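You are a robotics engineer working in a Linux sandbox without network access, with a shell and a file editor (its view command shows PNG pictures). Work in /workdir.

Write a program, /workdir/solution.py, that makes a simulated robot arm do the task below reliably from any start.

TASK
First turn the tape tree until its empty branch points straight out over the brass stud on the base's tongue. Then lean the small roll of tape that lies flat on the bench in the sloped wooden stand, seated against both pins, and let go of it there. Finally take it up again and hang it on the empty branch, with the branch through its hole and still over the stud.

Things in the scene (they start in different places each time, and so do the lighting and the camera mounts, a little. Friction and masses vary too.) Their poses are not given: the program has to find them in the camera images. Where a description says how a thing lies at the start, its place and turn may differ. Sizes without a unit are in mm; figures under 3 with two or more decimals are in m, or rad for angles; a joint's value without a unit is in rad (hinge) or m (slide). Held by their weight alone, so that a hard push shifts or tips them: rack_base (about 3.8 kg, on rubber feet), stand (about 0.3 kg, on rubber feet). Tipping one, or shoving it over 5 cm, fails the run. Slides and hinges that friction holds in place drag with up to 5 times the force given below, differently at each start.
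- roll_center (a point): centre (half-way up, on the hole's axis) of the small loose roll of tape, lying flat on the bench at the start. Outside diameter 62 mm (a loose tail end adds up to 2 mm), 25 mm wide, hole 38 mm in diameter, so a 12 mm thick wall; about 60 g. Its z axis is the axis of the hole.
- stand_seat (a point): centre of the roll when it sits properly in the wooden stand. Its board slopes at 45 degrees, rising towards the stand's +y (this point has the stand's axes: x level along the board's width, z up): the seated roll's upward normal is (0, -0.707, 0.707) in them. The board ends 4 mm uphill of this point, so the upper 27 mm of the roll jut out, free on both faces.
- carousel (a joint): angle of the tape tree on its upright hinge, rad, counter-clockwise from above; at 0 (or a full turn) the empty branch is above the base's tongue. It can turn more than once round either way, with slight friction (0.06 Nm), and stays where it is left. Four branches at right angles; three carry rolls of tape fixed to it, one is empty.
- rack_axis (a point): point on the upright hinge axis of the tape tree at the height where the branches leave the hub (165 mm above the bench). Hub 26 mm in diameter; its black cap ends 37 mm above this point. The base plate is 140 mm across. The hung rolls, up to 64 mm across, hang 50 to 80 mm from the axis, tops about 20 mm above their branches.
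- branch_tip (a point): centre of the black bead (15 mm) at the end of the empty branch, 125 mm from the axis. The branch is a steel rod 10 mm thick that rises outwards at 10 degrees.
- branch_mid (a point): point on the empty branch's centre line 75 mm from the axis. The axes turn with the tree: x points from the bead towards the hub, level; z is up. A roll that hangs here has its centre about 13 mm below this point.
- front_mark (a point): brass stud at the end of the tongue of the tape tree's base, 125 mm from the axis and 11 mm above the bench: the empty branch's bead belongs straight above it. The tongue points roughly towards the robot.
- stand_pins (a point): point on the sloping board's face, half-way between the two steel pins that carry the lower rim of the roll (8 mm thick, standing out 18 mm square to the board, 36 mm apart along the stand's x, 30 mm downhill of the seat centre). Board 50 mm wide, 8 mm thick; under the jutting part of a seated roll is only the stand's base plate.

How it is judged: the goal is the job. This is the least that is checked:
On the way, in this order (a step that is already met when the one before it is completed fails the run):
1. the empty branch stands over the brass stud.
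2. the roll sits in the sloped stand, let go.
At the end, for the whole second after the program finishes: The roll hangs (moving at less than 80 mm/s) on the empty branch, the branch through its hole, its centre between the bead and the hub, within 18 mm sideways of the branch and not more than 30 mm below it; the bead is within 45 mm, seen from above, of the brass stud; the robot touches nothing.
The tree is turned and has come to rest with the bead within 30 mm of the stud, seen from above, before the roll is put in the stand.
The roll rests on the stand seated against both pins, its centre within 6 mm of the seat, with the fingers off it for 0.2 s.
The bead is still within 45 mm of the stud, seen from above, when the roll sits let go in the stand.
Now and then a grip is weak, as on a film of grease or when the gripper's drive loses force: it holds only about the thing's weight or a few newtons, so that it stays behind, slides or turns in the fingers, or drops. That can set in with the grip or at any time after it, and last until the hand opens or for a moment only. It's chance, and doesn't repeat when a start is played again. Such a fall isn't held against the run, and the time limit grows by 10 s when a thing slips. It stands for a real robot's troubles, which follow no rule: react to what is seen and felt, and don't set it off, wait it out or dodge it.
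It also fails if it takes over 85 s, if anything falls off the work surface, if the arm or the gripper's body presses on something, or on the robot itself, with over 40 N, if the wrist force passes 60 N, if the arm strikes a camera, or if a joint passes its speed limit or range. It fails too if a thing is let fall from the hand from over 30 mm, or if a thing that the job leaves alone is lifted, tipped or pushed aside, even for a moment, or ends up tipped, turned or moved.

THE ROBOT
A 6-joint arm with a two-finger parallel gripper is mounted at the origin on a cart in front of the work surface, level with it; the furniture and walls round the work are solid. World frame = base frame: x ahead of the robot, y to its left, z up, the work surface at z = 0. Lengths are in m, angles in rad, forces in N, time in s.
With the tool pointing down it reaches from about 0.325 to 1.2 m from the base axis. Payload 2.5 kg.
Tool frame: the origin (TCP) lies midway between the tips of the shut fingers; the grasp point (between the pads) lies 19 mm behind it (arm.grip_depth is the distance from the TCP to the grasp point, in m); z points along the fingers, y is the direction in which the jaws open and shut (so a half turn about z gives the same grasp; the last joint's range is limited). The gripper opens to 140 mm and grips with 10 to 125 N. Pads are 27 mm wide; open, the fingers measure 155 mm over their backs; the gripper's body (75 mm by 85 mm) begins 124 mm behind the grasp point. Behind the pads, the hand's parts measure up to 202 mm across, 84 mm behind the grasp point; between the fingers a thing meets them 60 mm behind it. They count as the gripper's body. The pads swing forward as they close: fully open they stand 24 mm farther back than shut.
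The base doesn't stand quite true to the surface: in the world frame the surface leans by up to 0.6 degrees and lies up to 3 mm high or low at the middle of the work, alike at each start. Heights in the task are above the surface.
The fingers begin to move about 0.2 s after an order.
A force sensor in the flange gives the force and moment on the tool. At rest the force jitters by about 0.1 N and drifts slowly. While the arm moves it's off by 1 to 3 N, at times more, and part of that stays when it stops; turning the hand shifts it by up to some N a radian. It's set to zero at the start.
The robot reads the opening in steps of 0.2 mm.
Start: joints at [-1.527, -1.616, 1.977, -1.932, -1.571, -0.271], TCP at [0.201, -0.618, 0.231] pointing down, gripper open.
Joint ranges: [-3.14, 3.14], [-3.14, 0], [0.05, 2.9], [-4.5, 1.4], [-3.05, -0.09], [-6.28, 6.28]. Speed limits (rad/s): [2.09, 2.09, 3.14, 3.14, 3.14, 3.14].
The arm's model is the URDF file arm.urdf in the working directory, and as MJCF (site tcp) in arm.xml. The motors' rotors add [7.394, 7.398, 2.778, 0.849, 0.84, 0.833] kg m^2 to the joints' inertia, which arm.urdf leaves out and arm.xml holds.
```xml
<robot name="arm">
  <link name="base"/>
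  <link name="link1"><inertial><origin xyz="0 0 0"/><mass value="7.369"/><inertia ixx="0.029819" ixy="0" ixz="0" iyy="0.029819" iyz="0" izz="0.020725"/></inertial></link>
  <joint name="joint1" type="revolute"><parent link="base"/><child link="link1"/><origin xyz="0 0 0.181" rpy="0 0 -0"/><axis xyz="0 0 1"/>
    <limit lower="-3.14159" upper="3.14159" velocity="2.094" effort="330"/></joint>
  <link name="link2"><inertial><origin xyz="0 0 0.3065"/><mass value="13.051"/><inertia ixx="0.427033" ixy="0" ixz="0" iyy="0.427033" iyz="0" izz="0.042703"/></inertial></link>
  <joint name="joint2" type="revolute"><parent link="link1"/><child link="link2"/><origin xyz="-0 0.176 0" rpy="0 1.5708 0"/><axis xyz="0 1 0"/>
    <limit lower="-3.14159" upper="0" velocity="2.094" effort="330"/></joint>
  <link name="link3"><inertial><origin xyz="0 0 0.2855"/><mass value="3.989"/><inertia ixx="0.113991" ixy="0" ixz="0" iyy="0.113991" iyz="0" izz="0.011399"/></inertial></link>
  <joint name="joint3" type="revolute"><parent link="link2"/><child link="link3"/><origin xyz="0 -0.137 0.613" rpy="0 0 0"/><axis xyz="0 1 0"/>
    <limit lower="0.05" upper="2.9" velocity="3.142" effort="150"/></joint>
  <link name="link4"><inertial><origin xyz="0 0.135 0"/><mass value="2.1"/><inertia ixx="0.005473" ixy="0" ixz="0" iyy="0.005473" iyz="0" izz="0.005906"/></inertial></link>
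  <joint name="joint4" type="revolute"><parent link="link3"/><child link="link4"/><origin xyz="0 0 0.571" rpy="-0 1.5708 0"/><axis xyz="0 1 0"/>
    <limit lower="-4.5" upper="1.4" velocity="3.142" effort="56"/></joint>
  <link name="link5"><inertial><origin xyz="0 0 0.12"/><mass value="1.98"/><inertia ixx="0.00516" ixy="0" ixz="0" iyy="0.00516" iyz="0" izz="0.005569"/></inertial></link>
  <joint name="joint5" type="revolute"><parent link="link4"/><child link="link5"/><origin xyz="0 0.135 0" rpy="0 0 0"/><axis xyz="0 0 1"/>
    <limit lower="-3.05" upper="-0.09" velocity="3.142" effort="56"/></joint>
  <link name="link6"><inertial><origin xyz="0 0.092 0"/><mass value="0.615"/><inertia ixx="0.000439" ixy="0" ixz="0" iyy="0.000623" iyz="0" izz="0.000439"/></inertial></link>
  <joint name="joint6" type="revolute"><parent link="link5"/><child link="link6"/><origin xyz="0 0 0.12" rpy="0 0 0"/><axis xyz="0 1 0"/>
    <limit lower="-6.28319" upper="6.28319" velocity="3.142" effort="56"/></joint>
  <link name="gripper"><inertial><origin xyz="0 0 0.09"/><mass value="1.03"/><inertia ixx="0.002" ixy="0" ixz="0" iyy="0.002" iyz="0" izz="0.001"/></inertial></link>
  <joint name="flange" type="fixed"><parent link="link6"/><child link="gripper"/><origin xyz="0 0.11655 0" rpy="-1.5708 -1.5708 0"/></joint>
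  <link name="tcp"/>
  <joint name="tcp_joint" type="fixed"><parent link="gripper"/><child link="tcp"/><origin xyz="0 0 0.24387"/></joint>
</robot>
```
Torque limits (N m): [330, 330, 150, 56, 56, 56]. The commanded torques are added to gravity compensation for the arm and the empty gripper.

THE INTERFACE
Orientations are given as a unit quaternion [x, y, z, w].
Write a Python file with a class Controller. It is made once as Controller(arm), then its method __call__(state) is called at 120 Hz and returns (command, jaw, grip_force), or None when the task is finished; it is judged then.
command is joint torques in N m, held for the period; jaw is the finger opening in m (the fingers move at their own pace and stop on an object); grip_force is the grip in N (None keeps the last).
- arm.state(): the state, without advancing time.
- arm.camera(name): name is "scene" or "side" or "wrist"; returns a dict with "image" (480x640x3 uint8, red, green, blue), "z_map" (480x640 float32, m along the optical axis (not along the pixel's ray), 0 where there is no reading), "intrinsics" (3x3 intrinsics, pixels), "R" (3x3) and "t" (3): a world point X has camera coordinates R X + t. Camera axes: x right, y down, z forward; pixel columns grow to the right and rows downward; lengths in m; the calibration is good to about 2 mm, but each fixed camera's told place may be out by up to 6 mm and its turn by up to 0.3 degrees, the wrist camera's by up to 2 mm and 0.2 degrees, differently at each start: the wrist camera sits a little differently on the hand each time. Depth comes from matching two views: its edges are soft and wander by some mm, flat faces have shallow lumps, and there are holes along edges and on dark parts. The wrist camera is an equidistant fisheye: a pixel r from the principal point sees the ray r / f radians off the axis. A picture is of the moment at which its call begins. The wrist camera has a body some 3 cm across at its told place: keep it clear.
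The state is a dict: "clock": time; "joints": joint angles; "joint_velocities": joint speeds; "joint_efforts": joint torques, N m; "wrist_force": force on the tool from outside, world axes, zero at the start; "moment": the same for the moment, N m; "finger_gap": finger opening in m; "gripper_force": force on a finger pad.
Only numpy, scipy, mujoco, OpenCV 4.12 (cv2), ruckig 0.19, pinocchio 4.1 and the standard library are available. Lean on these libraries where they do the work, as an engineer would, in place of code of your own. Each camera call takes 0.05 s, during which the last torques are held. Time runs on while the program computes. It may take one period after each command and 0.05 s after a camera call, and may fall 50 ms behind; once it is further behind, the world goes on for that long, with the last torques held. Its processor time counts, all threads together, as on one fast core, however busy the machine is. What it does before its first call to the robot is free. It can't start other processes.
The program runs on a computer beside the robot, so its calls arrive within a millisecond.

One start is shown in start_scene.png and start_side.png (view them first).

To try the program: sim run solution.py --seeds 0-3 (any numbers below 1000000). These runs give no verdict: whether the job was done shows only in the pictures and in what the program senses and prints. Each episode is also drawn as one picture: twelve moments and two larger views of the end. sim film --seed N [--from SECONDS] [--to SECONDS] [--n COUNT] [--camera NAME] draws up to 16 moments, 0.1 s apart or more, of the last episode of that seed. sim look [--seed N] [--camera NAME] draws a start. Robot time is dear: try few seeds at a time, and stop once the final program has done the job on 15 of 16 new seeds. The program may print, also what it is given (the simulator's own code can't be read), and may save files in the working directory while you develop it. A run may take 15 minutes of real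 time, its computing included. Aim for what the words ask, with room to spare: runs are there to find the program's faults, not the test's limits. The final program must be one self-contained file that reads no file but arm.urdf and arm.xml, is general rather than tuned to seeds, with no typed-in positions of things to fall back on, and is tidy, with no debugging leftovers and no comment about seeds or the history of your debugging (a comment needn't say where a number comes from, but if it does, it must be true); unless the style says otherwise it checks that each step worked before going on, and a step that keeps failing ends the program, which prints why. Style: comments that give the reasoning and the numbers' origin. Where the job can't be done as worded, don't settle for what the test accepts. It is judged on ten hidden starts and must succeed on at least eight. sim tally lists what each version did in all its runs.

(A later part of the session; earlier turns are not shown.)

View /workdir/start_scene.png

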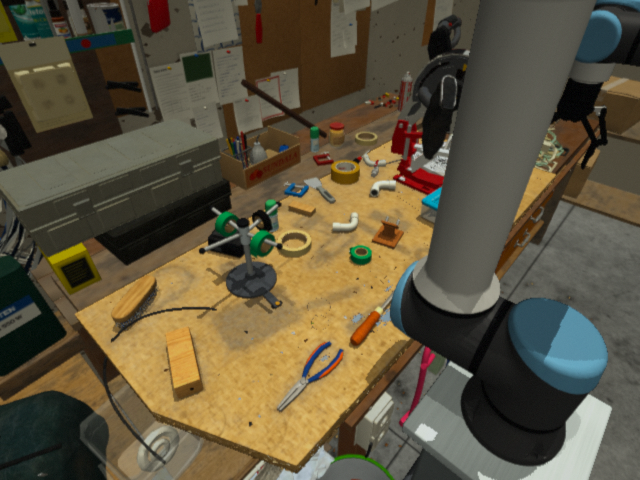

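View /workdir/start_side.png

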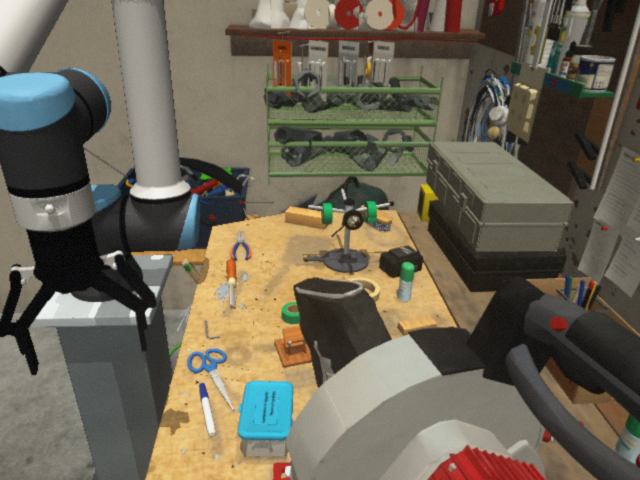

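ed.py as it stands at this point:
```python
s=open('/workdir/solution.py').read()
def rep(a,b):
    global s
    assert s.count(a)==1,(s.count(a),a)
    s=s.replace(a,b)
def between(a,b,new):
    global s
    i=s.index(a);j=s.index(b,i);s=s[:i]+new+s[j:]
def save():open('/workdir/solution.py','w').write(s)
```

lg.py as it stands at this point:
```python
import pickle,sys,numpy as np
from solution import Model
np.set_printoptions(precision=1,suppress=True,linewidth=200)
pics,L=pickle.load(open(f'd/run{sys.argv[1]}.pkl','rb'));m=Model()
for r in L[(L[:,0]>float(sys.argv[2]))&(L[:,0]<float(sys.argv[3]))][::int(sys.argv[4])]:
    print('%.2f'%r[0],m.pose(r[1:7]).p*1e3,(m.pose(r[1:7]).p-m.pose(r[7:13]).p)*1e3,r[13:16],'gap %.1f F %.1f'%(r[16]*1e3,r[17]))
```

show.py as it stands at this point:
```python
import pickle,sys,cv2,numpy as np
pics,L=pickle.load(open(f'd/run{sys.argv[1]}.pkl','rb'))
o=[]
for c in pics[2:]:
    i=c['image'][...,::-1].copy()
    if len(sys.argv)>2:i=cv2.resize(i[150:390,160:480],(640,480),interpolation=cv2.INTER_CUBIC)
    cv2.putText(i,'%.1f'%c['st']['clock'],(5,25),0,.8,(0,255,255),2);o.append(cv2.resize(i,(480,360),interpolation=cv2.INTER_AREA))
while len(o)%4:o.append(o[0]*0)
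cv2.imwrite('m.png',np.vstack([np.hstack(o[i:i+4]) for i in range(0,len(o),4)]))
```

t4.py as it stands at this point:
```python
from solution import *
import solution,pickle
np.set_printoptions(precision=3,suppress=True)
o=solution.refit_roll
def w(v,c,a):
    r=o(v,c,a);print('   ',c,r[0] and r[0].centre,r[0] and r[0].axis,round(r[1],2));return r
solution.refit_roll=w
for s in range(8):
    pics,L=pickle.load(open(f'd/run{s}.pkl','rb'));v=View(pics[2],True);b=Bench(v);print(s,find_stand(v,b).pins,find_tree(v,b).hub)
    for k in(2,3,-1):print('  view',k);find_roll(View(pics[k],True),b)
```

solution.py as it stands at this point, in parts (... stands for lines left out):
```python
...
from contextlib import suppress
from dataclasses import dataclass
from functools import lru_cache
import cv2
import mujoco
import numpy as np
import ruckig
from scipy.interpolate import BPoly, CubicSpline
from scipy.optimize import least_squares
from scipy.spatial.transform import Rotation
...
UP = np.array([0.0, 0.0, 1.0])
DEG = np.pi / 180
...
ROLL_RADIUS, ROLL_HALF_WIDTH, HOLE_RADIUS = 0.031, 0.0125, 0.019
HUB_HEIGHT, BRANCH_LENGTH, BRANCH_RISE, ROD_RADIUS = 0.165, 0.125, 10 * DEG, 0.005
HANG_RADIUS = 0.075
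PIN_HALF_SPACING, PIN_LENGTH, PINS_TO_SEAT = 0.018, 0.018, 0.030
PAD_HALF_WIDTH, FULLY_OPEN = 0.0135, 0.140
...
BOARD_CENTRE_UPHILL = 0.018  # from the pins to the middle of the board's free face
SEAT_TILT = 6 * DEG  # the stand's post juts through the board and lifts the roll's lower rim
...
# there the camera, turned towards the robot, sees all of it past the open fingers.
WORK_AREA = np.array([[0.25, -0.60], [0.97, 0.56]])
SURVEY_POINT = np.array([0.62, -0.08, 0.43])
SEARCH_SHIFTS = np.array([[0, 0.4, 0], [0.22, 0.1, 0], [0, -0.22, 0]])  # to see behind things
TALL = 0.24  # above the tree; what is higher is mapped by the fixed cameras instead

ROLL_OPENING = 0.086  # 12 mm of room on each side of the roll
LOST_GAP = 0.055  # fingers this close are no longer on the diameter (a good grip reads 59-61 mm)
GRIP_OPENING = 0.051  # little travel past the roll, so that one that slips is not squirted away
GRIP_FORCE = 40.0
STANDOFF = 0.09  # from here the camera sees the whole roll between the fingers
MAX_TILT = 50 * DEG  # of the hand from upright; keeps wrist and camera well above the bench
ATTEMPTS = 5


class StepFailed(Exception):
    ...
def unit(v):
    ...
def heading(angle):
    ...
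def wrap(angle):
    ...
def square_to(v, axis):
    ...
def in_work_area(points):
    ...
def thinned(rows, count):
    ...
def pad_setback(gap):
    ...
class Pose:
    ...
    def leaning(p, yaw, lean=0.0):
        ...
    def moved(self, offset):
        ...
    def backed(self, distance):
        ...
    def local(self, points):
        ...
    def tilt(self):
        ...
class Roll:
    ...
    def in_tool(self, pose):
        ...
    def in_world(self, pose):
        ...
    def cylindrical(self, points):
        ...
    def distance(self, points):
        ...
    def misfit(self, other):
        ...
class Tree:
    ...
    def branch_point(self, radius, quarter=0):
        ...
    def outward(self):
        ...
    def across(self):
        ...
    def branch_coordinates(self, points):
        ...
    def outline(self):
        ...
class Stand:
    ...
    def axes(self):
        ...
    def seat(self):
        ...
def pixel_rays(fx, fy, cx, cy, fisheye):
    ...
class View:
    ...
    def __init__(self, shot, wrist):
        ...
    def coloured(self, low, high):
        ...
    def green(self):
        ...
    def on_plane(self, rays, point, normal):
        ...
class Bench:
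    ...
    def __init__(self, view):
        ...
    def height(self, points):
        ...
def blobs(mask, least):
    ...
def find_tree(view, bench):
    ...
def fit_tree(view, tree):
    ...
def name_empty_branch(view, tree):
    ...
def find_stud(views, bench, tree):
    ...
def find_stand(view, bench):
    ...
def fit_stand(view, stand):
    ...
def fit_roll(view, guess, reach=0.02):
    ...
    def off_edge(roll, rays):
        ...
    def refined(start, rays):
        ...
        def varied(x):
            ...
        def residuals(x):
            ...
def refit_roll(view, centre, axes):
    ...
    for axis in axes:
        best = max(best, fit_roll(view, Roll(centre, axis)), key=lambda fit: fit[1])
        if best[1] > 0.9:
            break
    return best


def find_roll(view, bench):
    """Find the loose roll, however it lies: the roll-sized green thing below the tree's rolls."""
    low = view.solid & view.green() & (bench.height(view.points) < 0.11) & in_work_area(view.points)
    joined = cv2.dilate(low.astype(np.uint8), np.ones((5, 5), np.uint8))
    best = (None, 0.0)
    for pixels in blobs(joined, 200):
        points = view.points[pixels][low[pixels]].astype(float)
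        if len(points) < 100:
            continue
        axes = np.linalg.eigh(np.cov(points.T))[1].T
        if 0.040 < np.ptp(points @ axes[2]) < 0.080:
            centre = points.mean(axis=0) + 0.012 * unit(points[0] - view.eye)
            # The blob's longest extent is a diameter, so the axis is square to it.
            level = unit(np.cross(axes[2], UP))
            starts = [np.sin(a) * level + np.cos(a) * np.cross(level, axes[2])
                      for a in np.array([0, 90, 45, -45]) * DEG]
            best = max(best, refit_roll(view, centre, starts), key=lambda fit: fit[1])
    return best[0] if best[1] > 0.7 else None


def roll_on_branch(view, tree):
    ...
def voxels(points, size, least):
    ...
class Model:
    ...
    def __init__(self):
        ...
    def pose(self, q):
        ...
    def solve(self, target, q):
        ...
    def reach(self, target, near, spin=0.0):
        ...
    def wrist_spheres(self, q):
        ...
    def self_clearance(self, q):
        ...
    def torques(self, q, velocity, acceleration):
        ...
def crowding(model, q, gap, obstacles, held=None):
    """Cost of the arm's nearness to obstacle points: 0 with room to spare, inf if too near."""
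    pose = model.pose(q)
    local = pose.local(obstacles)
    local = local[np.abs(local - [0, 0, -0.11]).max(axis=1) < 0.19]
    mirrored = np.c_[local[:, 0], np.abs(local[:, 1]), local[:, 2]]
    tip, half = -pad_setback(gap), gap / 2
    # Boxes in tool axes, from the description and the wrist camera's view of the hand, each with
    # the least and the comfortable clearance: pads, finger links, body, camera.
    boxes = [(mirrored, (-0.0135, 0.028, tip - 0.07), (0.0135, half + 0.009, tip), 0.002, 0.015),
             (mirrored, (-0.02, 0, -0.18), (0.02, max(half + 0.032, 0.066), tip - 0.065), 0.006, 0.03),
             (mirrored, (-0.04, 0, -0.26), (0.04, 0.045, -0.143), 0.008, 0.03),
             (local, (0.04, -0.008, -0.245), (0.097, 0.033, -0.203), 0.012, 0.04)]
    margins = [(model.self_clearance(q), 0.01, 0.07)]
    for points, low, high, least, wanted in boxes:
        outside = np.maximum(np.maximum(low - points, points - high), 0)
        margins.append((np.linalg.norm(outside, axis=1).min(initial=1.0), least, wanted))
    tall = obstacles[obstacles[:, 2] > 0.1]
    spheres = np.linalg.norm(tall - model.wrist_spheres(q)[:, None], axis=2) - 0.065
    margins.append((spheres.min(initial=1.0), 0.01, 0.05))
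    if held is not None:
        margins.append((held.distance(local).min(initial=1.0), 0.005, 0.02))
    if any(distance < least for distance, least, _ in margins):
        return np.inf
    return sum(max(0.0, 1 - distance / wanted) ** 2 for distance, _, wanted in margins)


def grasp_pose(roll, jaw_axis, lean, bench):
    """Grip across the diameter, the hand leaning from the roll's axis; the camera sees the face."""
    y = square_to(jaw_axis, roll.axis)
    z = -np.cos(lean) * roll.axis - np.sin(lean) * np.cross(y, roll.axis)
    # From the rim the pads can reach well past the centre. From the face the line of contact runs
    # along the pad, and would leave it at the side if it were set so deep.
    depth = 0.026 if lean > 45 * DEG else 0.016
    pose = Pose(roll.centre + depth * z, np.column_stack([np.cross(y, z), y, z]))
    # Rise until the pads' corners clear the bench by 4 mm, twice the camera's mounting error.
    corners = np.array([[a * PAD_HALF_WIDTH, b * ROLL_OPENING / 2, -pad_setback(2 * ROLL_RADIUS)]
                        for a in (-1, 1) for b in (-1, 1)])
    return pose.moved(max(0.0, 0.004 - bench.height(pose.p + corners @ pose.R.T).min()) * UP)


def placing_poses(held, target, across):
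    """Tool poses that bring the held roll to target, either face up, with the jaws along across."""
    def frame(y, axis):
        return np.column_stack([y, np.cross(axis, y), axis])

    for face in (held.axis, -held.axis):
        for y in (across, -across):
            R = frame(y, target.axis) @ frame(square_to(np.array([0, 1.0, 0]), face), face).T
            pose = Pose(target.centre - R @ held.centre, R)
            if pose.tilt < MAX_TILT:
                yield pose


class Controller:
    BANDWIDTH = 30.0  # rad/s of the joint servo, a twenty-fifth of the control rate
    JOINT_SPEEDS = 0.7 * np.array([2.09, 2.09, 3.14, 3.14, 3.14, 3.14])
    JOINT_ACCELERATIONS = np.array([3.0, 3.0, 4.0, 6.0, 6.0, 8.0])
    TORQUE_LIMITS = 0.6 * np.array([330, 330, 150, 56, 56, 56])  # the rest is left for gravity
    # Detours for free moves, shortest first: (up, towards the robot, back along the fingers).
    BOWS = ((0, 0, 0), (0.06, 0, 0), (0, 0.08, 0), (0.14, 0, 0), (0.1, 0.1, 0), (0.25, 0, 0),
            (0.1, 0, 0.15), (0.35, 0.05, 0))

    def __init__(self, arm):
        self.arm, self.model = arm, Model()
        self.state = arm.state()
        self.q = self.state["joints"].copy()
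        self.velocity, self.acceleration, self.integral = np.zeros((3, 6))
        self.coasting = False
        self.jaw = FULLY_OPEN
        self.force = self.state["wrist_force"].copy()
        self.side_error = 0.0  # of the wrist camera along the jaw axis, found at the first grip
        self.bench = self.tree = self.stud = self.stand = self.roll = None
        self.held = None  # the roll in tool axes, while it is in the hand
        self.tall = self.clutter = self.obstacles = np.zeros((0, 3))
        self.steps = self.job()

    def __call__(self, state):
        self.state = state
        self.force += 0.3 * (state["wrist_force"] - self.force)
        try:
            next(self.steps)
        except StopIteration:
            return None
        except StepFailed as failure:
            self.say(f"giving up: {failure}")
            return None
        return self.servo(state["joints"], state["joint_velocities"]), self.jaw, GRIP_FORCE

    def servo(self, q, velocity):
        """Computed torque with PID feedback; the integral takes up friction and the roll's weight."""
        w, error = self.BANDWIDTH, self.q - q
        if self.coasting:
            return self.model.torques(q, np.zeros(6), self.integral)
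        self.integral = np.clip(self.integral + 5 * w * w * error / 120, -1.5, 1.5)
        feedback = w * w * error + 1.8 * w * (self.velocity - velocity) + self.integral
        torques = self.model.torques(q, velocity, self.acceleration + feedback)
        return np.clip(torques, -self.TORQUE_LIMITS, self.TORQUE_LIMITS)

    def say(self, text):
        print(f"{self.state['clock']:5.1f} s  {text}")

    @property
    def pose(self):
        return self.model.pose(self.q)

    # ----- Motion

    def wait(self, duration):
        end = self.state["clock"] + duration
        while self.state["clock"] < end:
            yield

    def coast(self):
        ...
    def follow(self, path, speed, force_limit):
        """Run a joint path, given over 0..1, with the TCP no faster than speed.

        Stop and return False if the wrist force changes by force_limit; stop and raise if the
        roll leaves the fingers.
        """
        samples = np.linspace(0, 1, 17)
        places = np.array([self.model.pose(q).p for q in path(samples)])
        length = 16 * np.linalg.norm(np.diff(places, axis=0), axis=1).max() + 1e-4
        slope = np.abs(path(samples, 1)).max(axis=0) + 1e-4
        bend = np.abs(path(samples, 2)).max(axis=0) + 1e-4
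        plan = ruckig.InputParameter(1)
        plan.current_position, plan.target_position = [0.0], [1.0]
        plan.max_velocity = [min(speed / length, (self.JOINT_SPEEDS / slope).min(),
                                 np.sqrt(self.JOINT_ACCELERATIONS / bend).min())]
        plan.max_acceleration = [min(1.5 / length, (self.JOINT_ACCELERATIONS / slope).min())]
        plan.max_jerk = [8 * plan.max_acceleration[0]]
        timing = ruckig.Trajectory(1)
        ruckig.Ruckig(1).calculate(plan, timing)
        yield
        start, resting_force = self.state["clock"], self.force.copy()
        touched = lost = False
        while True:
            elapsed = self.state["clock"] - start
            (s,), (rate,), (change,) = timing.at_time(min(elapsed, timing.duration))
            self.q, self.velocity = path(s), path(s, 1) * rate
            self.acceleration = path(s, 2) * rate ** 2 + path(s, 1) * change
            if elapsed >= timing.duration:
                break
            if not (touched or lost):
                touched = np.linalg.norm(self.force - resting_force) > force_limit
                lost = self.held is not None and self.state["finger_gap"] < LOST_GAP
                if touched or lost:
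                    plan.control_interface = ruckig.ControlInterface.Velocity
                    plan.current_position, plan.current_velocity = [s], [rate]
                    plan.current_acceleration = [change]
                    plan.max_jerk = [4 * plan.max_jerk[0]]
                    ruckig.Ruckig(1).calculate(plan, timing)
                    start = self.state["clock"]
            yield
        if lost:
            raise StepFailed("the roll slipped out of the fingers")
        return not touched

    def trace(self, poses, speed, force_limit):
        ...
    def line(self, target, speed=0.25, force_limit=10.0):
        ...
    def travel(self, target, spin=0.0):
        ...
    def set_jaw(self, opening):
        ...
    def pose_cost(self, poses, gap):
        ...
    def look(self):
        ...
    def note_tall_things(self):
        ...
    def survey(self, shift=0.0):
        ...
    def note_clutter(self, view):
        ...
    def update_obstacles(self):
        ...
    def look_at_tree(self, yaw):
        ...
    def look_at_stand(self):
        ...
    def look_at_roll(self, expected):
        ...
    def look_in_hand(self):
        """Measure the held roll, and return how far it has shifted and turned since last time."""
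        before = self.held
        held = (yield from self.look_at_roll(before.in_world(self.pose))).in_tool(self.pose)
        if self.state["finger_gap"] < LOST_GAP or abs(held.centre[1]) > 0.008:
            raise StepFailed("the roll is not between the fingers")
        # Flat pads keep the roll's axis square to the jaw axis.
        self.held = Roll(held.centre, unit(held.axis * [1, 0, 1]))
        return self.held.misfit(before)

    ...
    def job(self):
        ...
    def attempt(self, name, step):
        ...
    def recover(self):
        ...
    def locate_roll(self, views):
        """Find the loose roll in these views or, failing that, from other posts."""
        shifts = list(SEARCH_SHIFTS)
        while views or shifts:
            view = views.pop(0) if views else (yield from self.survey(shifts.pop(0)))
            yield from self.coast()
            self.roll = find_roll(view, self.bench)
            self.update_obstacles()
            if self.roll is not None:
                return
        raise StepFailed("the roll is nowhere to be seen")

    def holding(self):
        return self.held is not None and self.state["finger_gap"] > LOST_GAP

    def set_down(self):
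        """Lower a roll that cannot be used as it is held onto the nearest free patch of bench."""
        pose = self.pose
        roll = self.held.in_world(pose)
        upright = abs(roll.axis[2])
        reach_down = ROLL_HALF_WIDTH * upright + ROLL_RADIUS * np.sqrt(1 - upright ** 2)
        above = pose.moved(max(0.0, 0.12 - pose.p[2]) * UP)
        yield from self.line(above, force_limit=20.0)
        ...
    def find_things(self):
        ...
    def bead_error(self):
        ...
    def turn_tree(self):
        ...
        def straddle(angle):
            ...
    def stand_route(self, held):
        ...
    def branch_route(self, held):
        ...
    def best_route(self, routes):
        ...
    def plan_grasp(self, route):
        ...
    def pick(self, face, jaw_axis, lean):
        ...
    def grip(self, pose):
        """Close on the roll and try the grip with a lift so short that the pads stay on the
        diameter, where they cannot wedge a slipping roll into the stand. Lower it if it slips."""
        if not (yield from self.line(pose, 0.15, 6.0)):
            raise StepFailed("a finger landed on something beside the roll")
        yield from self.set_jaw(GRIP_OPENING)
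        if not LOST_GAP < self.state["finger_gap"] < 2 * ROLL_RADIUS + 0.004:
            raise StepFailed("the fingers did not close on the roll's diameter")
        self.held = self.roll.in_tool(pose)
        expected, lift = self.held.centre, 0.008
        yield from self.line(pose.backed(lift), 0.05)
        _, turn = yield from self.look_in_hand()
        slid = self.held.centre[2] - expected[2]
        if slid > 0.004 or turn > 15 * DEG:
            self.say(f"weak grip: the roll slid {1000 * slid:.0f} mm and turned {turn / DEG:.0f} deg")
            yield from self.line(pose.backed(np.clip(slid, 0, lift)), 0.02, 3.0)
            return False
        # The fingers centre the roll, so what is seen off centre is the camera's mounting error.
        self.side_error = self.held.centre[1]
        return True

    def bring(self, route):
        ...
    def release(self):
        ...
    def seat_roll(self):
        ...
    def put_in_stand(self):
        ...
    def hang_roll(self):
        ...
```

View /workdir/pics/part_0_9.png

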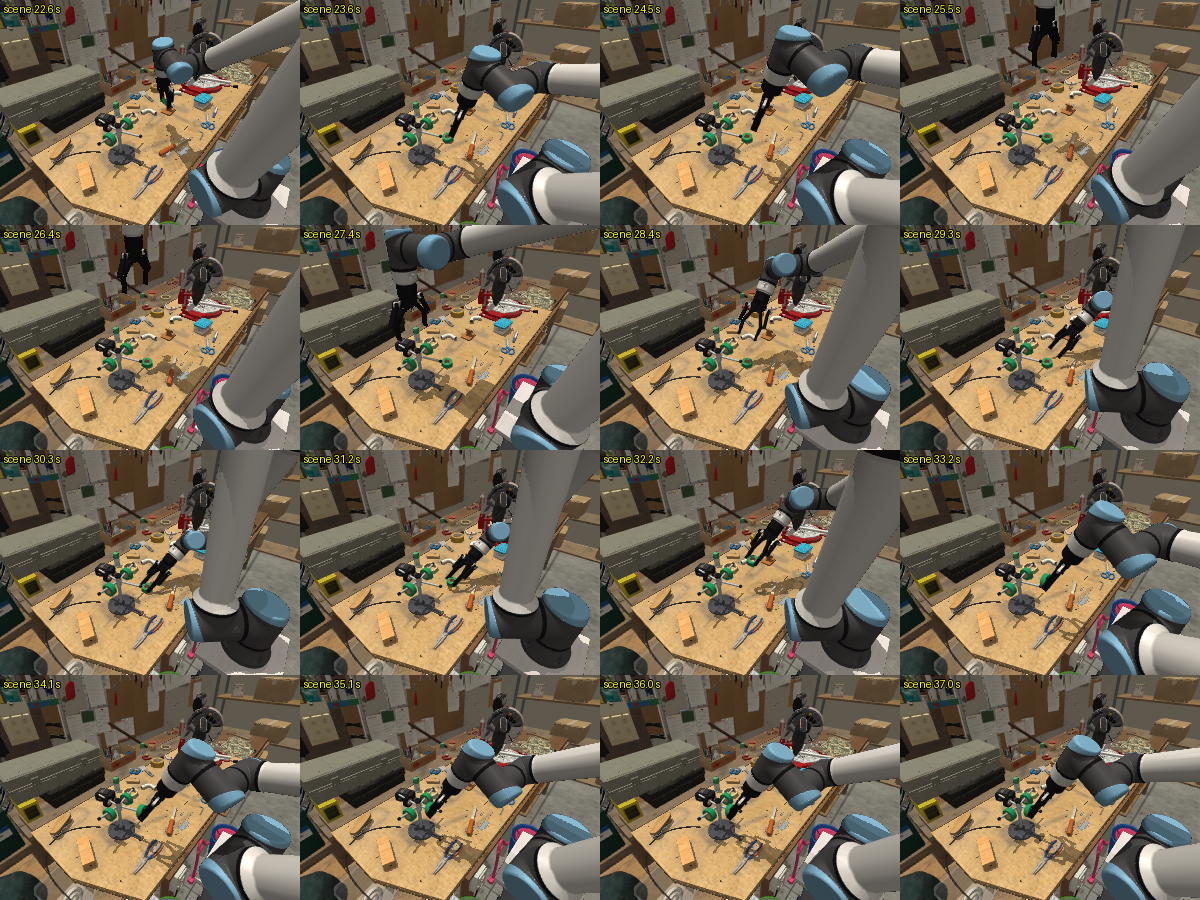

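```bash
cd /workdir; python3 - <<'E'
from ed import *
rep("0.026 if lean > 45 * DEG","0.026 if lean > 55 * DEG")
rep('''def find_roll(view, bench):
    """Find the loose roll, however it lies: the roll-sized green thing below the tree's rolls."""
''','''def find_roll(view, bench, stand):
    """Find the loose roll, however it lies: the green ring that is lower than the tree's rolls."""
''')
rep('''        axes = np.linalg.eigh(np.cov(points.T))[1].T
        if 0.040 < np.ptp(points @ axes[2]) < 0.080:
            centre = points.mean(axis=0) + 0.012 * unit(points[0] - view.eye)
''','''        axes = np.linalg.eigh(np.cov(points.T))[1].T
        centre = points.mean(axis=0) + 0.012 * unit(points[0] - view.eye)
        # Only the stand holds the roll high up; green at that height elsewhere is the can's cap.
        supported = bench.height(centre) < 0.06 or np.linalg.norm(centre - stand.seat.centre) < 0.05
        if supported and 0.040 < np.ptp(points @ axes[2]) < 0.080:
''')
rep("best[0] if best[1] > 0.7 else None","best[0] if best[1] > 0.85 else None")
rep("find_roll(view, self.bench)","find_roll(view, self.bench, self.stand)")
save()
E
echo "2 2.85 0.066 0.15" > inj; ./go 10-11; echo "2 0.9 0.066 0.15" > inj; ./go 12;  echo "1 2.3 0.066 0.15" > inj; ./go 13
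```

```text
seed 10: ran (41.45 s)
  peaks (forces smoothed over 0.04 s; joint_speed as a share of its limit): {'wrist_N': 9.96, 'joint_speed': 0.7}
  printed:
      3.5 s  finding the things: done
      9.4 s  bead 2.7 mm from the stud
      9.4 s  turning the tree: done
     11.5 s  pick lean 20 tilt 20 back [-0.16  0.3   0.94] roll [ 0.4168 -0.1491  0.0072] [-0.01 -0.01  1.  ]
     15.4 s  held [-0.0026 -0.002  -0.0088] [ 0.35 -0.   -0.94] gap 0.0597 F 40.2
     18.0 s  stopped -0.5 mm uphill of the seat
     18.0 s  release F [-0.5  1.3  2. ]
     19.3 s    in stand axes [0.2 0.  0.6] [-0.    0.13  0.99]
     19.3 s  roll 0.6 mm and 2 deg from the seat
     19.3 s  seating the roll: done
     19.4 s  pick lean 50 tilt 13 back [-0.06  0.21  0.98] roll [ 0.4655 -0.3571  0.069 ] [ 0.16 -0.59  0.79]
     20.4 s    in stand axes [ 0.2 -1.4  0.8] [-0.    0.14  0.99]
     22.8 s  held [ 0.0001 -0.0021 -0.0157] [ 0.77 -0.   -0.64] gap 0.0600 F 40.3
     24.6 s  INJECT at [0.496 0.006 0.333]
     25.3 s  hanging the roll: the roll slipped out of the fingers
     28.8 s  pick lean 40 tilt 40 back [ 0.51 -0.39  0.76] roll [0.4741 0.0212 0.0084] [ 0.01 -0.    1.  ]
     32.8 s  held [-0.0059 -0.0022 -0.0087] [ 0.64  0.   -0.77] gap 0.0593 F 40.2
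     37.8 s  lowered 12.1 mm
     37.8 s  release F [3.  0.2 3.1]
     40.1 s  bead 2.7 mm from the stud
     40.1 s  hanging the roll: done
    /workdir/d/r_b3e49a4b.pkl
    gaps [] maxerr [0.0006 0.0005 0.0007 0.0015 0.0012 0.0014]
seed 11: ran (42.08 s)
  peaks (forces smoothed over 0.04 s; joint_speed as a share of its limit): {'wrist_N': 24.5, 'joint_speed': 0.7}
  printed:
      3.5 s  finding the things: done
      9.1 s  bead 1.1 mm from the stud
      9.1 s  turning the tree: done
     11.0 s  pick lean 20 tilt 19 back [0.22 0.24 0.95] roll [ 0.4738 -0.1833  0.0082] [-0.01 -0.01  1.  ]
     14.5 s  held [-0.0027  0.0004 -0.008 ] [ 0.34  0.   -0.94] gap 0.0593 F 40.2
     17.2 s  stopped -1.2 mm uphill of the seat
     17.2 s  release F [-1.3  0.4  1.3]
     18.6 s    in stand axes [-0.4 -0.5  0.7] [0.   0.13 0.99]
     18.6 s  roll 0.9 mm and 2 deg from the seat
     18.6 s  seating the roll: done
     18.8 s  pick lean 60 tilt 23 back [0.1  0.37 0.92] roll [ 0.4721 -0.3585  0.0701] [-0.15 -0.59  0.8 ]
     19.9 s    in stand axes [-0.5 -1.9  0.3] [-0.    0.14  0.99]
     22.2 s  held [ 0.0002  0.0002 -0.0257] [ 0.87  0.   -0.5 ] gap 0.0602 F 40.2
     24.1 s  INJECT at [0.462 0.09  0.316]
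     24.8 s  hanging the roll: the roll slipped out of the fingers
     28.9 s  pick lean 40 tilt 43 back [-0.54  0.43  0.73] roll [0.4764 0.1454 0.0206] [-0.08 -0.    1.  ]
     33.7 s  held [-0.0024  0.0009 -0.013 ] [ 0.64 -0.   -0.77] gap 0.0595 F 40.2
     38.4 s  lowered 12.0 mm
     38.4 s  release F [-2.7  2.8  1. ]
     40.8 s  bead 1.2 mm from the stud
     40.8 s  hanging the roll: done
    /workdir/d/r_22a38e76.pkl
    gaps [] maxerr [0.0011 0.0008 0.0011 0.0031 0.0022 0.0014]
seed 10 drawn, picture: /workdir/pics/film_31_10.png
seed 11 drawn, picture: /workdir/pics/film_31_11.png
2 run
seed 12: ran (34.38 s)
  peaks (forces smoothed over 0.04 s; joint_speed as a share of its limit): {'wrist_N': 8.13, 'joint_speed': 0.7}
  printed:
      3.5 s  finding the things: done
      9.1 s  bead 1.5 mm from the stud
      9.1 s  turning the tree: done
     11.1 s  pick lean 20 tilt 20 back [-0.11  0.32  0.94] roll [ 0.5586 -0.0022  0.0117] [ 0.01 -0.    1.  ]
     15.1 s  held [-0.0028 -0.001  -0.008 ] [ 0.35  0.   -0.94] gap 0.0593 F 40.2
     18.2 s  stopped -1.0 mm uphill of the seat
     18.2 s  release F [0.1 2.4 1.4]
     19.5 s    in stand axes [ 0.1 -0.1  0.5] [0.   0.13 0.99]
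     19.5 s  roll 0.6 mm and 2 deg from the seat
     19.5 s  seating the roll: done
     19.7 s  pick lean 60 tilt 23 back [0.22 0.32 0.92] roll [ 0.4855 -0.3679  0.0719] [-0.35 -0.5   0.79]
     20.9 s    in stand axes [-0.2  0.7  0.1] [0.01 0.14 0.99]
     22.7 s  weak grip: the roll slid 8 mm and turned 0 deg
     22.8 s  release F [-0.6  0.2 -0.3]
     23.1 s  INJECT at [ 0.481 -0.372  0.056]
     24.1 s    in stand axes [-0.1  0.6  0. ] [0.   0.14 0.99]
     26.5 s  held [ 0.0001 -0.0009 -0.0255] [ 0.87  0.   -0.5 ] gap 0.0600 F 40.3
     30.9 s  lowered 13.9 mm
     30.9 s  release F [0.7 1.9 2.3]
     33.1 s  bead 1.5 mm from the stud
     33.1 s  hanging the roll: done
    /workdir/d/r_eb66c602.pkl
    gaps [] maxerr [0.0006 0.0004 0.0006 0.0008 0.0008 0.0016]
seed 12 drawn, picture: /workdir/pics/film_32_12.png
1 run
seed 13: ran (41.38 s)
  peaks (forces smoothed over 0.04 s; joint_speed as a share of its limit): {'wrist_N': 7.23, 'joint_speed': 0.7}
  printed:
      3.6 s  finding the things: done
      9.1 s  bead 0.6 mm from the stud
      9.1 s  turning the tree: done
     11.5 s  pick lean 30 tilt 30 back [-0.25  0.43  0.87] roll [ 0.5322 -0.007   0.0121] [-0. -0.  1.]
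     15.6 s  held [-0.0052  0.0004 -0.0068] [ 0.5   0.   -0.87] gap 0.0593 F 40.2
     16.8 s  INJECT at [ 0.517 -0.328  0.109]
     17.3 s  seating the roll: the roll is not between the fingers
     21.4 s  pick lean 40 tilt 6 back [-0.03 -0.1   0.99] roll [ 0.4935 -0.3811  0.0713] [-0.23 -0.69  0.69]
     23.4 s    in stand axes [ 0.2 -0.2  0.6] [0.   0.13 0.99]
     25.7 s  held [-0.0004  0.0005 -0.0156] [ 0.64  0.   -0.76] gap 0.0597 F 40.3
     27.8 s  stopped -0.6 mm uphill of the seat
     27.8 s  release F [1.8 2.9 1.6]
     29.1 s    in stand axes [ 0.  -0.   0.5] [0.01 0.14 0.99]
     29.1 s  roll 0.5 mm and 2 deg from the seat
     29.1 s  seating the roll: done
     29.2 s  pick lean 60 tilt 23 back [0.11 0.37 0.92] roll [ 0.4935 -0.3822  0.0716] [-0.17 -0.58  0.8 ]
     30.1 s    in stand axes [0.  0.2 0.3] [0.   0.14 0.99]
     32.5 s  held [-0.0002  0.0005 -0.0255] [ 0.87  0.   -0.49] gap 0.0602 F 40.3
     37.9 s  lowered 14.1 mm
     37.9 s  release F [2.3 1.1 2.2]
     40.1 s  bead 0.7 mm from the stud
     40.1 s  hanging the roll: done
    /workdir/d/r_2fa3c39b.pkl
    gaps [] maxerr [0.0005 0.0003 0.0005 0.0008 0.0008 0.0015]
seed 13 drawn, picture: /workdir/pics/film_33_13.png
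1 run
```

```bash
cd /workdir; python3 - <<'E'
import pickle,numpy as np
L=pickle.load(open('d/run11.pkl','rb'))[1];f=np.linalg.norm(L[:,13:16],axis=1);print(L[f>12,0].round(2))
E
python3 lg.py 11 31.3 33.3 6;python3 lg.py 12 22 22.8 6; python3 show.py 11
```

View /workdir/m.png

```text
[13.4  13.41 32.48 32.48 32.49 32.5  32.51 32.52 32.52 32.53 32.54 32.55
 32.56 32.57 32.58 32.58 32.59 32.6  32.61 32.62 32.62 32.63 32.64 32.65
 32.66 32.67 32.67 32.68 32.69 32.7  32.71 32.72 32.72 32.73 32.74]
31.31 [436.5 176.9  76.3] [-0.1 -0.2 -0.2] [-1.7  1.3  0.5] gap 86.0 F 0.0
31.36 [436.6 176.9  76.3] [-0.  -0.1 -0. ] [-1.9  2.   1.1] gap 86.0 F 0.0
31.41 [437.2 176.5  75.5] [-0.  0.  0.] [-2.   2.5  1.1] gap 86.0 F 0.0
31.46 [438.7 175.3  73.4] [0. 0. 0.] [-2.3  2.5  1.6] gap 86.0 F 0.0
31.51 [441.3 173.   69.6] [-0.  0. -0.] [-2.3  2.8  1.4] gap 86.0 F 0.0
31.56 [444.8 170.1  64.6] [ 0.  0. -0.] [-2.   2.1  0.6] gap 86.0 F 0.0
31.61 [448.7 166.9  59.1] [-0.  0. -0.] [-1.1  1.6  1.2] gap 86.0 F 0.0
31.66 [452.5 163.6  53.6] [-0.  0. -0.] [-1.7  2.4  0.3] gap 86.0 F 0.0
31.71 [456.4 160.4  48.1] [-0.  0.  0.] [-1.4  2.   1. ] gap 86.0 F 0.0
31.76 [460.3 157.1  42.6] [0. 0. 0.] [-2.   1.8  0.6] gap 86.0 F 0.0
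31.81 [464.2 153.9  37.1] [0. 0. 0.] [-1.3  1.8  0.3] gap 86.0 F 0.0
31.86 [468.1 150.6  31.6] [0. 0. 0.] [-1.9  2.   1. ] gap 86.0 F 0.0
31.91 [471.9 147.3  26. ] [-0.  0.  0.] [-1.5  1.4 -0.1] gap 86.0 F 0.0
31.96 [475.7 144.2  20.6] [ 0. -0. -0.] [-0.6  1.5  0. ] gap 86.0 F 0.0
32.01 [478.9 141.5  16. ] [ 0. -0. -0.] [-0.5  1.4 -0.6] gap 86.0 F 0.0
32.06 [481.1 139.6  12.9] [ 0. -0. -0.] [-0.9  1.3 -0.4] gap 86.0 F 0.0
32.11 [482.2 138.7  11.4] [-0.  0.  0.] [-1.1  0.9 -0. ] gap 86.0 F 0.0
32.16 [482.5 138.4  11. ] [-0.   0.   0.1] [-1.2  1.2  0. ] gap 86.0 F 0.0
32.21 [482.5 138.4  10.9] [0. 0. 0.] [-1.6  1.4  0.4] gap 86.0 F 0.0
32.26 [482.5 138.4  10.9] [ 0. -0.  0.] [-1.4  1.4  0.7] gap 86.0 F 0.0
32.31 [482.5 138.4  10.9] [ 0. -0.  0.] [-1.6  1.3  0.3] gap 86.0 F 0.0
32.36 [482.5 138.4  10.9] [-0. -0. -0.] [-1.6  1.3  0.5] gap 86.0 F 0.0
32.41 [482.5 138.4  10.9] [-0. -0. -0.] [-1.7  1.   0.5] gap 83.6 F 0.0
32.46 [482.5 138.4  10.9] [ 0. -0. -0.] [-1.7  1.6  0.4] gap 71.9 F 0.4
32.51 [483.4 139.3  11.6] [0.9 0.9 0.7] [-15.   17.6  24.9] gap 60.0 F 37.6
32.56 [483.3 139.4  11.7] [0.8 1.  0.8] [-10.2  12.5  15.4] gap 59.7 F 45.1
32.61 [483.3 139.4  11.7] [0.8 1.  0.8] [-9.9 14.3 17.5] gap 59.7 F 45.1
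32.66 [483.3 139.4  11.7] [0.8 0.9 0.8] [-10.7  15.4  18.8] gap 59.7 F 45.5
32.71 [483.3 139.3  11.7] [0.8 0.9 0.7] [-8.4 15.1 16.6] gap 59.7 F 44.3
32.76 [482.6 139.3  12. ] [0.6 0.5 0.4] [-0.   3.9  3.3] gap 59.5 F 40.5
32.81 [481.  138.9  12.4] [-0.3 -0.5 -0.1] [-2.6  2.4  0.8] gap 59.5 F 40.1
32.86 [480.6 138.5  12. ] [-0.6 -0.9 -0.6] [-1.5  1.7 -0.8] gap 59.5 F 40.2
32.91 [480.6 138.6  12. ] [-0.6 -0.9 -0.6] [-1.3  1.8 -0.6] gap 59.5 F 40.2
32.96 [480.7 138.7  12.1] [-0.5 -0.7 -0.5] [-0.9  2.4 -0.2] gap 59.5 F 40.2
33.06 [480.3 138.   11.8] [-1.  -1.5 -0.8] [-1.3  0.9 -0.1] gap 59.5 F 40.3
33.11 [480.6 139.2  12.7] [-0.4 -0.5 -0.3] [-1.5  0.6 -0.8] gap 59.5 F 40.2
33.16 [479.8 140.4  14.3] [-0.1 -0.1 -0.1] [-0.5  1.2 -1.5] gap 59.5 F 40.2
33.21 [477.7 142.4  17.4] [0.  0.1 0. ] [-0.7  1.4 -1.7] gap 59.5 F 40.2
33.26 [474.2 145.3  22.1] [0.  0.1 0. ] [-0.2  0.3 -1.9] gap 59.5 F 40.2
22.01 [ 479.1 -374.8   48.2] [-0. -0. -0.] [-0.4  0.7  0.5] gap 71.9 F 0.0
22.06 [ 479.1 -374.8   48.3] [ 0. -0.  0.] [-0.7  2.3  7.4] gap 60.0 F 37.3
22.11 [ 479.1 -374.9   48.4] [ 0.1 -0.1  0.1] [-0.3  1.9  2.7] gap 60.0 F 40.4
22.16 [ 479.2 -374.8   48.4] [ 0.1 -0.1  0.1] [-0.5  1.7  2.4] gap 60.0 F 40.4
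22.21 [ 479.1 -374.9   48.4] [ 0.1 -0.1  0.1] [-0.5  1.5  3. ] gap 60.0 F 40.4
22.26 [ 479.1 -374.8   48.4] [ 0.  -0.1  0.1] [-0.4  0.9  1.4] gap 60.0 F 40.3
22.31 [ 479.3 -374.4   49.2] [-0.1  0.  -0.1] [-1.4  1.  -1.4] gap 60.7 F 21.6
22.36 [ 479.8 -373.6   51.3] [-0.   0.1 -0.1] [-0.5  1.   0.1] gap 61.6 F 4.1
22.41 [ 480.4 -372.8   53.6] [-0.   0.1 -0.1] [-0.5  1.  -0.1] gap 61.6 F 1.7
22.46 [ 480.8 -372.3   55.2] [-0.  0. -0.] [0.4 0.8 1.1] gap 61.6 F 1.5
22.51 [ 480.8 -372.2   55.5] [-0.   0.  -0.1] [-0.4  0.3 -0.1] gap 61.6 F 1.4
22.56 [ 480.9 -372.2   55.5] [-0.   0.  -0.1] [-0.4 -0.2 -0.3] gap 61.6 F 1.4
22.61 [ 480.9 -372.1   55.6] [-0.  0. -0.] [-0.7 -0.  -0.3] gap 61.6 F 1.4
22.71 [ 480.9 -372.2   55.6] [-0.  0.  0.] [-0.5  0.  -0.1] gap 61.6 F 1.4
22.76 [ 480.9 -372.2   55.6] [-0.  0. -0.] [-0.4  0.2 -0.4] gap 61.6 F 1.4
```

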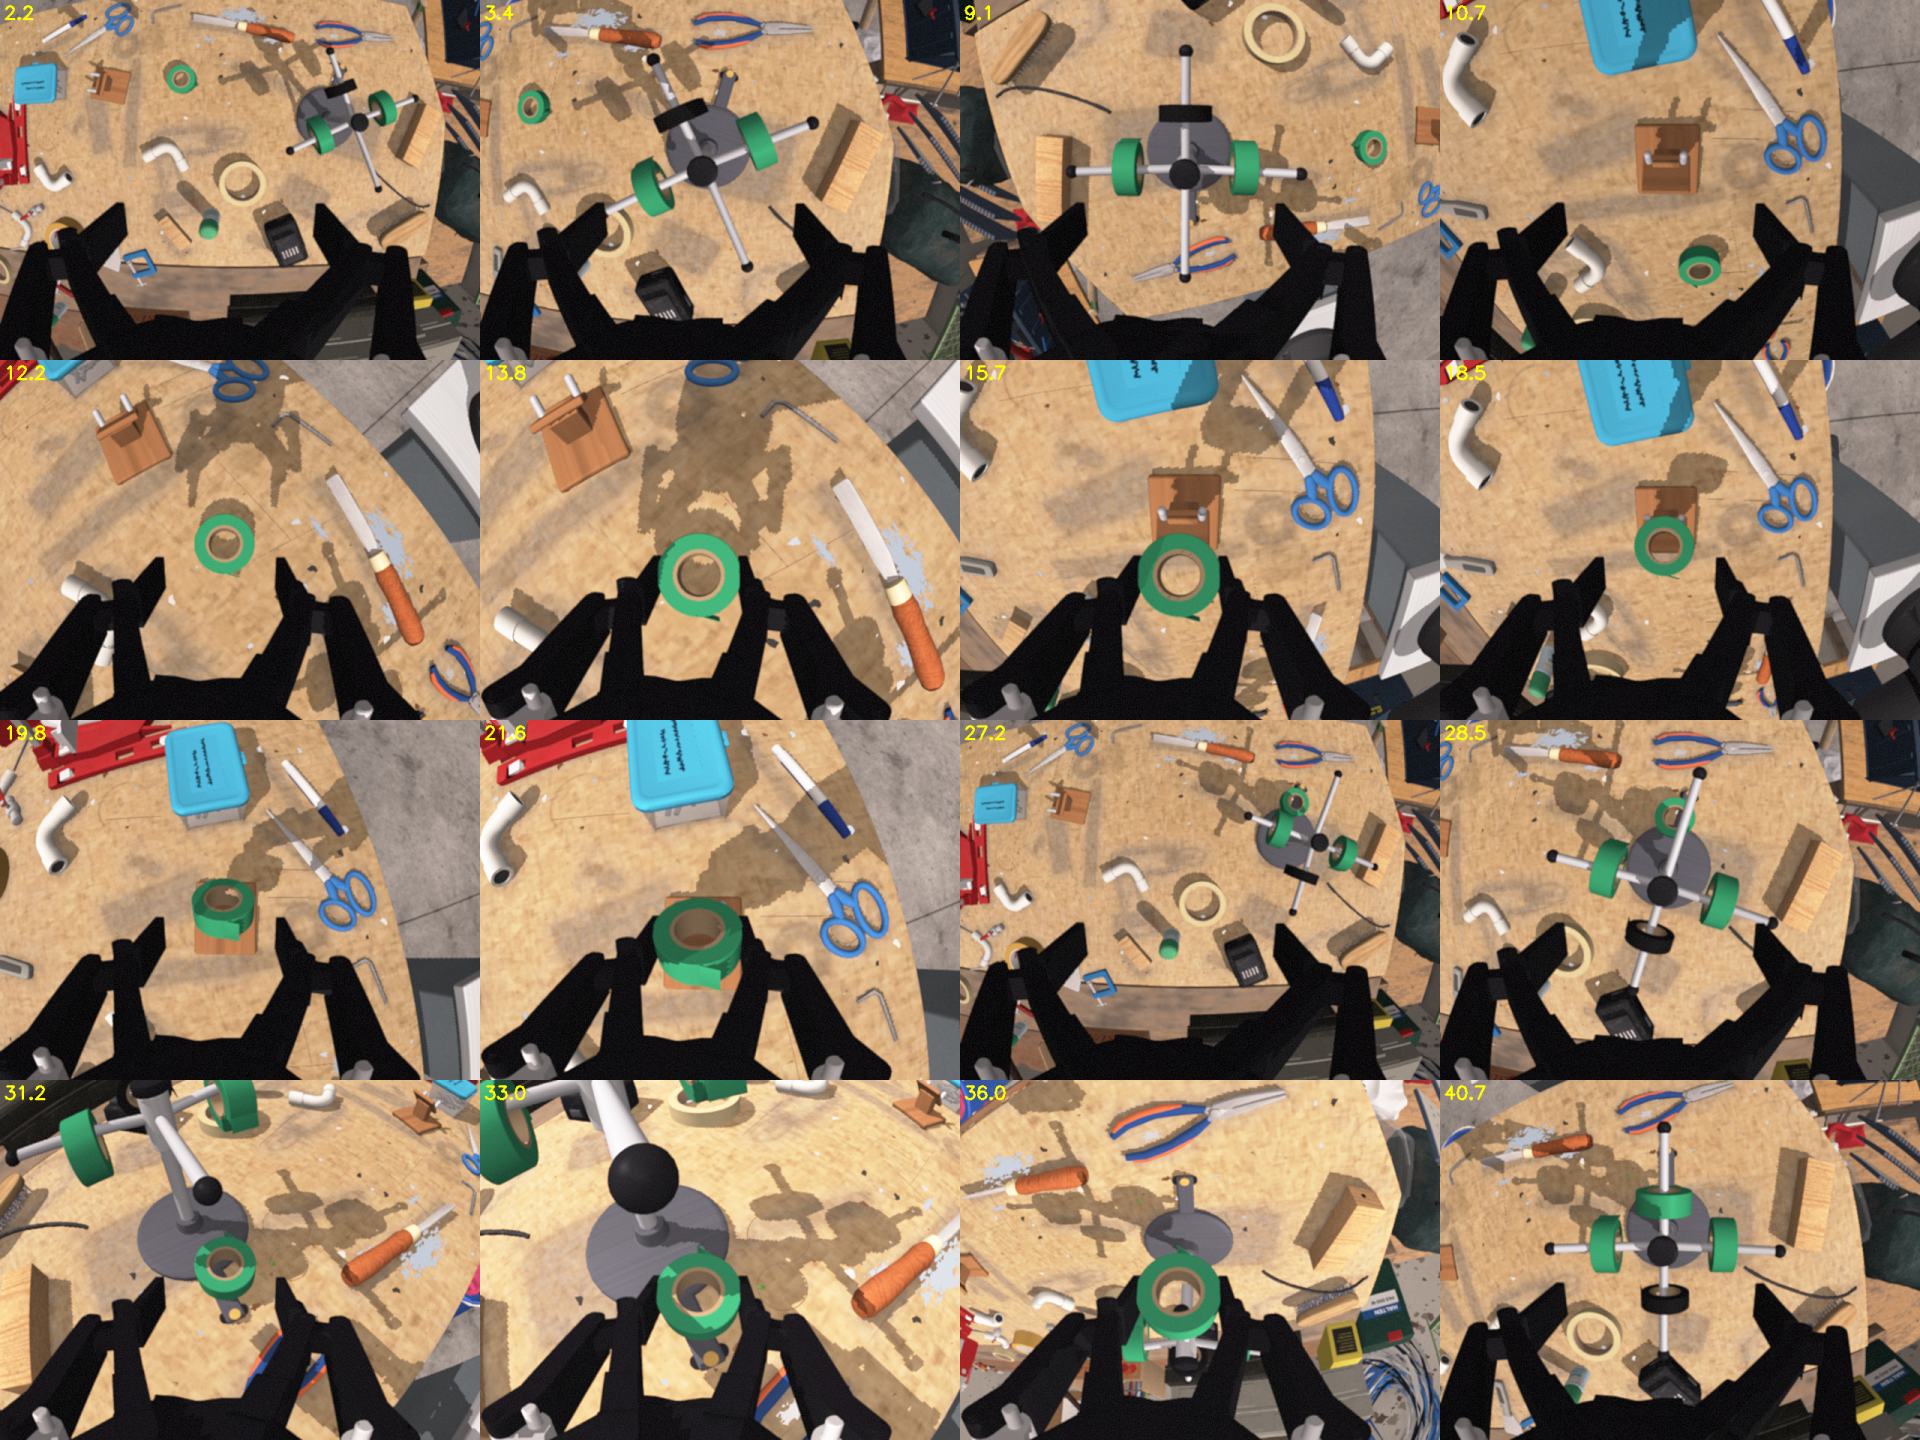

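```bash
cd /workdir; rm inj; python3 - <<'E'
from ed import *
between("    # Rise until the pads' corners","\n\ndef placing_poses",'''    # Rise until the pads' corners are 4 mm, twice the camera's mounting error, above the bench or
    # above whatever a flat roll has landed on.
    floor = max(0.0, bench.height(roll.centre) - ROLL_HALF_WIDTH) if abs(roll.axis[2]) > 0.95 else 0.0
    corners = np.array([[a * PAD_HALF_WIDTH, b * ROLL_OPENING / 2, -pad_setback(2 * ROLL_RADIUS)]
                        for a in (-1, 1) for b in (-1, 1)])
    lowest = bench.height(pose.p + corners @ pose.R.T).min()
    return pose.moved(max(0.0, floor + 0.004 - lowest) * UP)
''')
rep("(0.0135, half + 0.009, tip), 0.002","(0.0135, half + 0.009, tip + 0.004), 0.002")
rep("comfortable clearance: pads, finger links, body, camera.","comfortable clearance: pads (with their swing onto the roll), finger\n    # links, body, camera.")
between("LOST_GAP =","GRIP_OPENING","GRIP_GAPS = (0.056, 0.066)  # fingers on the diameter; a firm grip reads 59 to 61 mm\n")
rep('''if not LOST_GAP < self.state["finger_gap"] < 2 * ROLL_RADIUS + 0.004:''','''if not GRIP_GAPS[0] < self.state["finger_gap"] < GRIP_GAPS[1]:''')
rep('''lost = self.held is not None and self.state["finger_gap"] < LOST_GAP''','''lost = self.held is not None and not self.holding()''')
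rep('''if self.state["finger_gap"] < LOST_GAP or abs''','''if not self.holding() or abs''')
rep('''    def holding(self):
        return self.held is not None and self.state["finger_gap"] > LOST_GAP

''','')
rep('''    # ----- Motion
''','''    def holding(self):
        """Judged by the pads' force, since a weak drive leaves the gap wide with the roll gone."""
        return self.held is not None and self.pad_force > 0.3

    # ----- Motion
''')
rep('''        self.force = self.state["wrist_force"].copy()
''','''        self.force, self.pad_force = self.state["wrist_force"].copy(), 0.0  # both smoothed
''')
rep('''- self.force)
        try''','''- self.force)
        self.pad_force += 0.3 * (state["gripper_force"] - self.pad_force)
        try''')
save()
E
cat > t5.py <<'E'
from solution import *
import solution,pickle,sys,time
np.set_printoptions(precision=2,suppress=True,linewidth=200)
def run(g):
    n=0
    try:
        while 1:next(g);n+=1
    except StopIteration as e:return e.value,n
for s in range(14):
    pics,L=pickle.load(open(f'd/run{s}.pkl','rb'))
    class A:
        i=0
        def state(s):return pics[1]['st']
        def camera(s,n):s.i+=1;return pics[s.i-1]
    c=Controller(A());c.wait=lambda d:iter(());tr=c.travel;c.travel=lambda *a,**k:iter(())
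    run(c.note_tall_things());run(c.find_things());c.tree=Tree(c.tree.hub,c.stud);c.update_obstacles()
    c.stand=fit_stand(View(pics[5],True),c.stand);c.q=pics[5]['st']['joints'].copy();c.travel=tr
    out=[]
    def follow(path,*a):
        P=np.array([c.model.pose(q).p for q in path(np.linspace(0,1,40))]);c.q=path(1.)
        cr=[crowding(c.model,q,.062 if c.held else c.jaw,c.obstacles,c.held) for q in path(np.linspace(0,1,40))]
        out.append('z%.2f x%.2f cr%.2f/%.2f'%(P[:,2].max(),P[:,0].min(),max(cr),cr[-1]));yield;return True
    c.follow=follow;c.jaw=.086
    for route in(c.stand_route,c.branch_route):
        (f,j,l),n=run(c.plan_grasp(route));r=Roll(c.roll.centre,f);p=grasp_pose(r,j,l,c.bench)
        run(c.travel(p.backed(.09)));c.held=r.in_tool(p);c.q=c.model.solve(p.backed(.07),c.q)
        cost,ps=route(c.held);_,n2=run(c.travel(ps[0]));out.append('lean%d n%d,%d |'%(round(l/DEG),n,n2));c.held=None;c.q=c.model.solve(ps[1].backed(.09),c.q);c.roll=c.stand.seat
    print(s,c.tree.hub[:2],'%.0f'%(wrap(c.stud-np.pi)/DEG),*out)
E
python3 t5.py
```

```text
0 [0.58 0.11] -15 z0.13 x0.53 cr0.00/0.00 z0.13 x0.53 cr0.00/0.00 lean20 n52,9 | z0.15 x0.54 cr0.00/0.00 z0.34 x0.43 cr0.00/0.00 lean50 n17,42 |
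1 [0.57 0.2 ] 15 z0.13 x0.53 cr0.00/0.00 z0.11 x0.53 cr0.00/0.00 lean30 n34,13 | z0.15 x0.53 cr0.00/0.00 z0.17 x0.42 cr0.00/0.00 lean60 n20,18 |
2 [0.6  0.23] -14 z0.13 x0.46 cr0.00/0.00 z0.10 x0.49 cr0.10/0.00 lean20 n23,8 | z0.15 x0.49 cr0.00/0.00 z0.32 x0.45 cr0.01/0.00 lean60 n15,51 |
3 [0.56 0.19] 3 z0.13 x0.43 cr0.00/0.00 z0.12 x0.43 cr0.00/0.00 lean20 n27,11 | z0.15 x0.53 cr0.00/0.00 z0.17 x0.41 cr0.04/0.00 lean60 n15,18 |
4 [0.63 0.18] -14 z0.13 x0.47 cr0.00/0.00 z0.12 x0.47 cr0.00/0.00 lean20 n28,11 | z0.15 x0.46 cr0.00/0.00 z0.17 x0.46 cr0.11/0.00 lean60 n15,17 |
5 [0.63 0.17] -7 z0.13 x0.41 cr0.00/0.00 z0.11 x0.41 cr0.00/0.00 lean20 n14,15 | z0.15 x0.44 cr0.00/0.00 z0.18 x0.44 cr0.02/0.00 lean50 n21,19 |
6 [0.6  0.08] -5 z0.19 x0.48 cr0.00/0.00 z0.10 x0.48 cr0.07/0.00 lean20 n28,12 | z0.15 x0.64 cr0.00/0.00 z0.18 x0.45 cr0.02/0.00 lean60 n13,15 |
7 [0.6  0.18] -9 z0.13 x0.41 cr0.00/0.00 z0.11 x0.41 cr0.00/0.00 lean20 n28,9 | z0.15 x0.41 cr0.00/0.00 z0.18 x0.40 cr0.02/0.00 lean50 n15,20 |
8 [0.56 0.24] 9 z0.13 x0.40 cr0.00/0.00 z0.10 x0.41 cr0.03/0.00 lean20 n22,6 | z0.15 x0.54 cr0.00/0.00 z0.17 x0.41 cr0.05/0.00 lean60 n18,18 |
9 [0.57 0.17] 9 z0.13 x0.49 cr0.00/0.00 z0.12 x0.50 cr0.00/0.00 lean20 n18,11 | z0.15 x0.60 cr0.00/0.00 z0.18 x0.42 cr0.01/0.00 lean60 n18,20 |
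10 [0.56 0.18] -12 z0.13 x0.41 cr0.00/0.00 z0.10 x0.41 cr0.02/0.00 lean20 n42,7 | z0.15 x0.46 cr0.39/0.00 z0.33 x0.41 cr0.00/0.00 lean50 n15,61 |
11 [0.56 0.13] -17 z0.13 x0.47 cr0.00/0.00 z0.10 x0.47 cr0.13/0.00 lean20 n22,7 | z0.15 x0.47 cr0.00/0.00 z0.33 x0.41 cr0.01/0.00 lean60 n24,48 |
12 [0.7  0.16] -11 z0.13 x0.48 cr0.00/0.00 z0.10 x0.49 cr0.14/0.00 lean20 n23,9 | z0.15 x0.47 cr0.00/0.00 z0.17 x0.49 cr0.20/0.00 lean60 n24,45 |
13 [0.67 0.23] -8 z0.13 x0.49 cr0.00/0.00 z0.11 x0.49 cr0.00/0.00 lean30 n52,17 | z0.15 x0.49 cr0.00/0.00 z0.32 x0.50 cr0.01/0.00 lean60 n21,54 |
```

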